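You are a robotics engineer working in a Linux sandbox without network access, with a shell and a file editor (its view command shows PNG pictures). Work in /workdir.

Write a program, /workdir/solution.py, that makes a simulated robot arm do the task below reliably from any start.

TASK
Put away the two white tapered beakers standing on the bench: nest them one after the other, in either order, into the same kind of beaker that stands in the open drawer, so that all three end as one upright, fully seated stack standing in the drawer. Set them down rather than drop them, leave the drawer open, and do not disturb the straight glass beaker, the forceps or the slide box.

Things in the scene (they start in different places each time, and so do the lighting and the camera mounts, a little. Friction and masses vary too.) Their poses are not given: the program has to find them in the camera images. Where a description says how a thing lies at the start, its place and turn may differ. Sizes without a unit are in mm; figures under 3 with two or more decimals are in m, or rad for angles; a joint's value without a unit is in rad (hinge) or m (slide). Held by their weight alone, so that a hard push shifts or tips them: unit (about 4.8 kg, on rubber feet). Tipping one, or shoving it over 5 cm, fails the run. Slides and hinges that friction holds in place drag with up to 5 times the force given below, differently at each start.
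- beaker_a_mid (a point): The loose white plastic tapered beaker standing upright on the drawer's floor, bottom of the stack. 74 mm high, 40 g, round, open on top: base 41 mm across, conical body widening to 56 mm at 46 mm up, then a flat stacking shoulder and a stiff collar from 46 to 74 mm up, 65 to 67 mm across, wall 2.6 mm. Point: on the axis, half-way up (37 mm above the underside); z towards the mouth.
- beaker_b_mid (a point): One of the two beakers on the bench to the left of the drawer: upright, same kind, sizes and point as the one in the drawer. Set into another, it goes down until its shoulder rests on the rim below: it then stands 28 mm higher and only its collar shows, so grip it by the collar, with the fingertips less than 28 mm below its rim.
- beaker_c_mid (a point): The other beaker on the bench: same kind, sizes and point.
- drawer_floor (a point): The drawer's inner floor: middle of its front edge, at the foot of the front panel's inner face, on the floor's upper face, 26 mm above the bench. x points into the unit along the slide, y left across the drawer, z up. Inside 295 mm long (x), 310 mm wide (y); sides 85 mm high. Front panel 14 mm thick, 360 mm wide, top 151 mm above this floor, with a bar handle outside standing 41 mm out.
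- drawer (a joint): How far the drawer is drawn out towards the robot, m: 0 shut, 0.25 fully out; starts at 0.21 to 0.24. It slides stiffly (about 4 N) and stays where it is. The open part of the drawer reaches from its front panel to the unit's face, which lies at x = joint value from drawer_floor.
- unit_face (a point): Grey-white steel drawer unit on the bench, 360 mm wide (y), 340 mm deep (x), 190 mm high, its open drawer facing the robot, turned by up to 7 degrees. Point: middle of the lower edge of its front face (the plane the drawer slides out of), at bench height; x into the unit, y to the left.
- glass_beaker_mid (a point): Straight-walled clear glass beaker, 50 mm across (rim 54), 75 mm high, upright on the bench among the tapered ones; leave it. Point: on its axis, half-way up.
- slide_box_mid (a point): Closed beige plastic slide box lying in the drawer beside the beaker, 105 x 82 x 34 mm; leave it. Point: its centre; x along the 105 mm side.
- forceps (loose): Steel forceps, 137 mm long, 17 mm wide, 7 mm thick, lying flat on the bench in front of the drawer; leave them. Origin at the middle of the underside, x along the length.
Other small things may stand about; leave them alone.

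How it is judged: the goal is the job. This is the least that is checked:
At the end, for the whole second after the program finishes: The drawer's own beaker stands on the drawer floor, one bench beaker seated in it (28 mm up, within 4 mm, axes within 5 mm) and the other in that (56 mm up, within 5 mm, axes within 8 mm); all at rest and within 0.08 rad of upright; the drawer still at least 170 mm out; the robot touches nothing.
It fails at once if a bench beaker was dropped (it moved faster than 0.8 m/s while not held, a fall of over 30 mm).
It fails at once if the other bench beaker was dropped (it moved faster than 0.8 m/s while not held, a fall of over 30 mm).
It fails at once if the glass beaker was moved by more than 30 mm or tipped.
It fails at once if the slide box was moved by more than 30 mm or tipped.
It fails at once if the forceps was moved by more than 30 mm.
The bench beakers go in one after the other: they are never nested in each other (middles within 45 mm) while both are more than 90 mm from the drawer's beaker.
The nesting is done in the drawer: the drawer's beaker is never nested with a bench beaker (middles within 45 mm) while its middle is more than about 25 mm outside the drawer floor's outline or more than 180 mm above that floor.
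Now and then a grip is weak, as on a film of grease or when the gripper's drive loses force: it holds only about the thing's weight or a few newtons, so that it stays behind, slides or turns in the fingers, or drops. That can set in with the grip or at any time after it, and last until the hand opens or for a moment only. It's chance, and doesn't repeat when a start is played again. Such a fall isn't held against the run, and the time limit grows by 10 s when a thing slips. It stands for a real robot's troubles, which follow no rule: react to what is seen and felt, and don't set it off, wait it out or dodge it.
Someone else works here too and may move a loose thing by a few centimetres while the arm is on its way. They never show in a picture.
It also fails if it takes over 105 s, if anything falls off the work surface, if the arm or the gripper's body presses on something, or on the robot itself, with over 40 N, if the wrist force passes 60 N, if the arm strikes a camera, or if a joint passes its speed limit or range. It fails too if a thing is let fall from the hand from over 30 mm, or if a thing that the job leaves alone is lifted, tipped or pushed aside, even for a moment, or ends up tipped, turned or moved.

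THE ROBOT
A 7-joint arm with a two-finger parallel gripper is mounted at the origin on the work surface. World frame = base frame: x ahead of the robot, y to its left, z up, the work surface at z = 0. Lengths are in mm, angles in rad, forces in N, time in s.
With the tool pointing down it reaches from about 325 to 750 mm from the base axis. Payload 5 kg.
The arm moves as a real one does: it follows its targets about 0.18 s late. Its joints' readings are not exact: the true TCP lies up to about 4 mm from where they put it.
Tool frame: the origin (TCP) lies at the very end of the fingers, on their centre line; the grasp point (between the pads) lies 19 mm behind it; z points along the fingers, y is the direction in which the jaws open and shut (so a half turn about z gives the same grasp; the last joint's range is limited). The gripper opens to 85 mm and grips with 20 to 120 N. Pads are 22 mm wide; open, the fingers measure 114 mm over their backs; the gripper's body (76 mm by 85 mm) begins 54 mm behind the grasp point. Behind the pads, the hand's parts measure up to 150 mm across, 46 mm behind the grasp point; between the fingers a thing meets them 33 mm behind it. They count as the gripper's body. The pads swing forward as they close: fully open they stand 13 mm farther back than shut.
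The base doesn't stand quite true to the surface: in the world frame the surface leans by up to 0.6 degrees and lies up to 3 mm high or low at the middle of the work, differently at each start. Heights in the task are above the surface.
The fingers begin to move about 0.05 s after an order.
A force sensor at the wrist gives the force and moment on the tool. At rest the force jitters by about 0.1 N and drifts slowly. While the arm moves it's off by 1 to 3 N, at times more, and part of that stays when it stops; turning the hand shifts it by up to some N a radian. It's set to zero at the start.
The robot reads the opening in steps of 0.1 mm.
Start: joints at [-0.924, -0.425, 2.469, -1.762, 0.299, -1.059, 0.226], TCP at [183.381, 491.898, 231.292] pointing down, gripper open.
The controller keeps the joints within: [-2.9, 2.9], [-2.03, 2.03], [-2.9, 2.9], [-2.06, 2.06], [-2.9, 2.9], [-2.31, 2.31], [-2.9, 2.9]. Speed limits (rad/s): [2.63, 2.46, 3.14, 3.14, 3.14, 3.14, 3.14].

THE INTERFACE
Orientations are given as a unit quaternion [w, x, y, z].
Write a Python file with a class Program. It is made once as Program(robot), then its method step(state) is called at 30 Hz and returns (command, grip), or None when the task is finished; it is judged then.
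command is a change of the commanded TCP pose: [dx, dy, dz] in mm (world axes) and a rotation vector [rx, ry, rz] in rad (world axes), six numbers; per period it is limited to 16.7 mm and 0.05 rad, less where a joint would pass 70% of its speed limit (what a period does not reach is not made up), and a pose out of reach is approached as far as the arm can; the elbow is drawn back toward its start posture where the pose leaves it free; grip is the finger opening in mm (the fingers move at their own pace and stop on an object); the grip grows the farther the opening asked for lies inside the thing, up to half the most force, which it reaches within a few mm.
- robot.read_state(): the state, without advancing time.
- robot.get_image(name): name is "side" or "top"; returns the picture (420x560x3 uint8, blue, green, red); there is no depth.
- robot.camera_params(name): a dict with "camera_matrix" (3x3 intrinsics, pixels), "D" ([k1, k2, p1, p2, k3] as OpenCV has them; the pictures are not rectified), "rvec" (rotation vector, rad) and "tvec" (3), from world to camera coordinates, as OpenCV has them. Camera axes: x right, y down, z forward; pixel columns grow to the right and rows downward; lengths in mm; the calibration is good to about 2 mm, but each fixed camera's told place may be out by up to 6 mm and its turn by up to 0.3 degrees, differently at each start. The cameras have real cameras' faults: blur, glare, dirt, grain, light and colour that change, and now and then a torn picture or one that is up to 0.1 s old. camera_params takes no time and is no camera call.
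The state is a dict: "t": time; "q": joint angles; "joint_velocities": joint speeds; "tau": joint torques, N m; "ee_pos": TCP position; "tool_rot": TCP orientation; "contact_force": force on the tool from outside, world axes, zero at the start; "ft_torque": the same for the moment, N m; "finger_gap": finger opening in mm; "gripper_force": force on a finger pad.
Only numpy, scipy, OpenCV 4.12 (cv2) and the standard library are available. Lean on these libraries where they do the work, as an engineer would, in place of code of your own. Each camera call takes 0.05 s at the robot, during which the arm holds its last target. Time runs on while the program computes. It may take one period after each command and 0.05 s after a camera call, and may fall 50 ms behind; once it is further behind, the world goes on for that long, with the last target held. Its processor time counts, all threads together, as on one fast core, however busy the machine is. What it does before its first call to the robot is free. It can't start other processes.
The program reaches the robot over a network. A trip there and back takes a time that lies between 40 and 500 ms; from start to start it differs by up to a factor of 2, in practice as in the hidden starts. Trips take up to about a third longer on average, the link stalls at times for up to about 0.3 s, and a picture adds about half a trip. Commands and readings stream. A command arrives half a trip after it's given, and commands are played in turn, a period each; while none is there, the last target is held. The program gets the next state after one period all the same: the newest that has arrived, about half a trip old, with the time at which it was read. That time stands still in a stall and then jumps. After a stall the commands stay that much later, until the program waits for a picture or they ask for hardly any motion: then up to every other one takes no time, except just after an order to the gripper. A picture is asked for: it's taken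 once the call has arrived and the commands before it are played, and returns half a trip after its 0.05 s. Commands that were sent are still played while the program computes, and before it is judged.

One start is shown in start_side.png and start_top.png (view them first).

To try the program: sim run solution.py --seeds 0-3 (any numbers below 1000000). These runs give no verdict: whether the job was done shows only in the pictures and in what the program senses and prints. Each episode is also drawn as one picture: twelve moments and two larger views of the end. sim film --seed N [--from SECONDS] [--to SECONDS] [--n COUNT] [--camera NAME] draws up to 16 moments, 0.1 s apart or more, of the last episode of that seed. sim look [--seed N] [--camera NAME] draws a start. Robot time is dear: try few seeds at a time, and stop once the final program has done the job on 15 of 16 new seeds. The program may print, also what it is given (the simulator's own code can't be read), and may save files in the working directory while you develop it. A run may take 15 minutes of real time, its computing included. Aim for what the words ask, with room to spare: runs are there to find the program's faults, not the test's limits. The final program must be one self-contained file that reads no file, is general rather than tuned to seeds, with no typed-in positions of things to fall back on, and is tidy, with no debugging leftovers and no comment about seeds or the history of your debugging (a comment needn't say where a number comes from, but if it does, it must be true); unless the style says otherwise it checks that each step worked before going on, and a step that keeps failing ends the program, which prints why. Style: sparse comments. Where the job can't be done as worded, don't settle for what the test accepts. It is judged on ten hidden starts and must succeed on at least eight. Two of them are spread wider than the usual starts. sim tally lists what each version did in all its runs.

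View /workdir/start_side.png

View /workdir/start_top.png

```bash
cd /workdir; ls -la; sim --help; sim run --help; sim look --help; sim film --help; nproc; python3 -V
```

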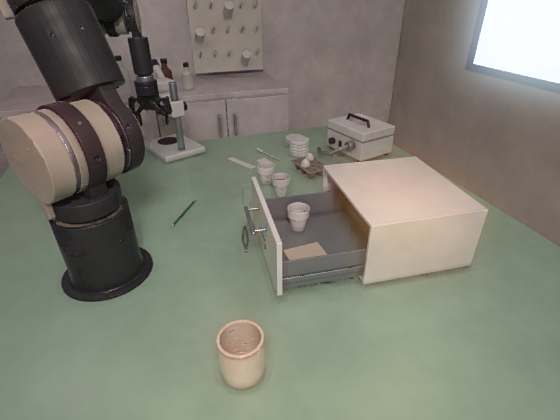

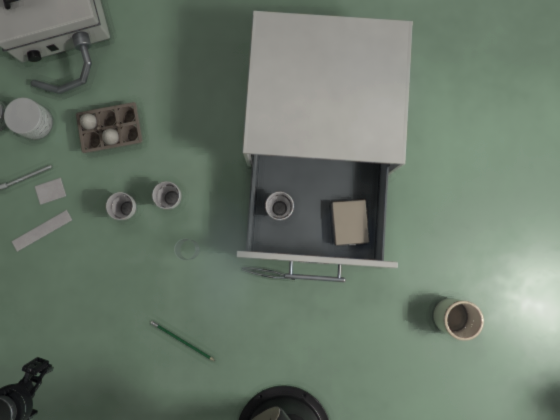

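```text
total 460
drwxr-xr-x  3 agent agent   4096 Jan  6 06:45 .
drwxr-xr-x 23 root  root    4096 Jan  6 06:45 ..
drwxr-xr-x  2 agent agent   4096 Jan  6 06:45 pics
-rw-r--r--  1 agent agent 263416 Jan  1  1970 start_side.png
-rw-r--r--  1 agent agent 191057 Jan  1  1970 start_top.png
usage: sim [-h] {run,look,film,tally} ...

positional arguments:
  {run,look,film,tally}

options:
  -h, --help            show this help message and exit
usage: sim run [-h] [--seeds SEEDS] [--film] program

positional arguments:
  program

options:
  -h, --help     show this help message and exit
  --seeds SEEDS
  --film
usage: sim look [-h] [--seed SEED] [--camera CAMERA]

options:
  -h, --help       show this help message and exit
  --seed SEED
  --camera CAMERA
usage: sim film [-h] [--seed SEED] [--from START] [--to STOP] [--n N]
                [--camera CAMERA]

options:
  -h, --help       show this help message and exit
  --seed SEED
  --from START
  --to STOP
  --n N
  --camera CAMERA
4
Python 3.13.15
```

```bash
cd /workdir; cat > probe.py <<'E'
import numpy as np, cv2, pickle, os, time
class Program:
    def __init__(s, robot):
        s.r=robot
    def step(s, st):
        d={'st':st}
        for n in ('top','side'):
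            d[n]=[s.r.get_image(n) for _ in range(4)]
            d[n+'_p']=s.r.camera_params(n)
        print(d['top_p'],d['side_p'],st, s.r.read_state()['t'])
        os.makedirs('data',exist_ok=True)
        k=len(os.listdir('data'))
        pickle.dump(d,open('data/p%d_%d.pkl'%(k,int(abs(d['top_p']['tvec'][0])*1000)),'wb'))
        return None
E
sim run probe.py --seeds 0-3; ls data pics; sim look --seed 4; sim tally
```

```text
seed 0: ran (5.5 s)
  peaks (forces smoothed over 0.04 s; joint_speed as a share of its limit): {'wrist_N': 0.04, 'joint_speed': 0.0}
  printed:
    {'camera_matrix': array([[535.26666667,   0.        , 276.61833333],
           [  0.        , 535.02166667, 212.91833333],
           [  0.        ,   0.        ,   1.        ]]), 'D': array([0., 0., 0., 0., 0.]), 'rvec': array([ 2.16543287, -2.18179152,  0.09394648]), 'tvec': array([   8.23029831,  537.3667395 , 1320.72869757])} {'camera_matrix': array([[377.475     ,   0.        , 287.94083333],
           [  0.        , 377.06666667, 210.025     ],
           [  0.        ,   0.        ,   1.        ]]), 'D': array([-5.457e-02,  6.415e-02,  2.800e-04, -1.000e-05, -2.073e-02]), 'rvec': array([ 2.08189676, -0.3651104 ,  0.21535905]), 'tvec': array([-501.69171008,  153.02834718, 1013.11283945])} {'t': 0.0, 'q': array([-0.92440785, -0.42533683,  2.46957749, -1.76269792,  0.29894778,
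           -1.05873357,  0.22582908]), 'joint_velocities': array([-8.00256892e-04, -2.18763463e-04, -6.31026194e-04, -3.57173810e-04,
            1.92702927e-05,  1.68573187e-03, -1.41034466e-05]), 'tau': array([-2.31618730e-01,  5.52517191e+01, -1.13107823e+01,  2.33046366e+01,
           -1.45470983e+00, -2.49984693e-02,  4.19612732e-02]), 'ee_pos': array([183.35900372, 491.62937565, 231.03323768]), 'tool_rot': array([ 4.08315082e-04,  8.21377027e-01,  5.70385467e-01, -1.79986409e-04]), 'contact_force': array([0., 0., 0.]), 'ft_torque': array([-0.00146044, -0.00094466, -0.00219673]), 'gripper_force': 0.0, 'finger_gap': 85.41} 4.0417
seed 1: ran (4.18 s)
  peaks (forces smoothed over 0.04 s; joint_speed as a share of its limit): {'wrist_N': 0.03, 'joint_speed': 0.0}
  printed:
    {'camera_matrix': array([[535.26666667,   0.        , 276.61833333],
           [  0.        , 535.02166667, 212.91833333],
           [  0.        ,   0.        ,   1.        ]]), 'D': array([0., 0., 0., 0., 0.]), 'rvec': array([ 2.15233004, -2.19635281,  0.0964484 ]), 'tvec': array([  30.43550087,  532.71641229, 1340.38064122])} {'camera_matrix': array([[377.475     ,   0.        , 287.94083333],
           [  0.        , 377.06666667, 210.025     ],
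           [  0.        ,   0.        ,   1.        ]]), 'D': array([-5.457e-02,  6.415e-02,  2.800e-04, -1.000e-05, -2.073e-02]), 'rvec': array([ 2.09435883, -0.40908871,  0.18412586]), 'tvec': array([-489.40548803,  177.61671183, 1012.69388075])} {'t': 0.0, 'q': array([-0.92438437, -0.42531984,  2.46955319, -1.76235779,  0.2989539 ,
           -1.05868481,  0.22579218]), 'joint_velocities': array([-6.12117525e-04, -5.64045077e-05,  5.75622030e-04,  1.33871858e-03,
            7.88310311e-04, -2.92862185e-04,  1.18702349e-04]), 'tau': array([-7.67464672e-01,  5.53047594e+01, -1.14411582e+01,  2.70715938e+01,
           -1.44266009e+00,  1.88030015e-02,  4.12259076e-02]), 'ee_pos': array([183.32864849, 491.8390246 , 231.13385437]), 'tool_rot': array([ 2.43016785e-04,  8.21342116e-01,  5.70435855e-01, -6.97485409e-05]), 'contact_force': array([0., 0., 0.]), 'ft_torque': array([ 0.00216775, -0.00495972,  0.00146738]), 'gripper_force': 0.0, 'finger_gap': 85.41} 2.775
seed 2: ran (5.77 s)
  peaks (forces smoothed over 0.04 s; joint_speed as a share of its limit): {'wrist_N': 0.03, 'joint_speed': 0.0}
  printed:
    {'camera_matrix': array([[535.26666667,   0.        , 276.61833333],
           [  0.        , 535.02166667, 212.91833333],
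           [  0.        ,   0.        ,   1.        ]]), 'D': array([0., 0., 0., 0., 0.]), 'rvec': array([ 2.19573026, -2.16232252,  0.1223774 ]), 'tvec': array([  -3.10243507,  540.01188448, 1341.016054  ])} {'camera_matrix': array([[377.475     ,   0.        , 287.94083333],
           [  0.        , 377.06666667, 210.025     ],
           [  0.        ,   0.        ,   1.        ]]), 'D': array([-5.457e-02,  6.415e-02,  2.800e-04, -1.000e-05, -2.073e-02]), 'rvec': array([ 2.11098385, -0.38754282,  0.22703326]), 'tvec': array([-508.63845685,  157.71423058, 1013.00431318])} {'t': 0.0, 'q': array([-0.92436532, -0.42531894,  2.4695629 , -1.76269969,  0.29893228,
           -1.05866911,  0.22580453]), 'joint_velocities': array([ 5.12819013e-04,  2.42021226e-04,  1.57391709e-04, -3.80424598e-04,
            2.79783974e-04, -1.58170843e-04,  9.03874891e-05]), 'tau': array([-9.70245592e-02,  5.52487886e+01, -1.13187117e+01,  2.32921205e+01,
           -1.81921848e+00, -2.74036420e-02, -7.22821709e-03]), 'ee_pos': array([183.35130399, 491.66099345, 231.04071858]), 'tool_rot': array([ 3.80660619e-04,  8.21359660e-01,  5.70410503e-01, -1.51126617e-04]), 'contact_force': array([0., 0., 0.]), 'ft_torque': array([ 0.00054594,  0.00284821, -0.00155124]), 'gripper_force': 0.0, 'finger_gap': 85.41} 4.3
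seed 3: ran (4.4 s)
  peaks (forces smoothed over 0.04 s; joint_speed as a share of its limit): {'wrist_N': 0.06, 'joint_speed': 0.0}
  printed:
    {'camera_matrix': array([[535.26666667,   0.        , 276.61833333],
           [  0.        , 535.02166667, 212.91833333],
           [  0.        ,   0.        ,   1.        ]]), 'D': array([0., 0., 0., 0., 0.]), 'rvec': array([ 2.20157287, -2.15130606,  0.07356446]), 'tvec': array([  17.72396951,  516.53536373, 1348.59526535])} {'camera_matrix': array([[377.475     ,   0.        , 287.94083333],
           [  0.        , 377.06666667, 210.025     ],
           [  0.        ,   0.        ,   1.        ]]), 'D': array([-5.457e-02,  6.415e-02,  2.800e-04, -1.000e-05, -2.073e-02]), 'rvec': array([ 2.08462776, -0.37323988,  0.23792329]), 'tvec': array([-487.56648787,  151.51964124,  988.82633599])} {'t': 0.0, 'q': array([-0.92438975, -0.42531717,  2.46953814, -1.76270353,  0.29897692,
           -1.05869391,  0.22581059]), 'joint_velocities': array([ 2.11600698e-05,  5.73414464e-04, -2.12935455e-04,  2.02593631e-04,
           -1.19192192e-05, -1.31982843e-03, -2.21725605e-06]), 'tau': array([ 7.14715256e-01,  5.45750762e+01, -1.39053123e+01,  2.33753133e+01,
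           -1.78914267e+00,  9.27658962e-03,  5.07005611e-02]), 'ee_pos': array([183.35836313, 491.64447535, 231.04087161]), 'tool_rot': array([ 3.77206879e-04,  8.21381314e-01,  5.70379318e-01, -1.69828738e-04]), 'contact_force': array([0., 0., 0.]), 'ft_torque': array([-0.00144273, -0.00200566, -0.003067  ]), 'gripper_force': 0.0, 'finger_gap': 85.41} 2.9917
4 run
data:
p0_30435.pkl
p1_17723.pkl
p2_8230.pkl
p3_3102.pkl

pics:
picture: /workdir/pics/look_1.png
version 1, probe.py: 4 runs, on seeds 0-3; peak wrist force 0 N, highest fall 0 mm, largest shift of a thing to be left alone 0 mm
The program as it stands hasn't run.
```

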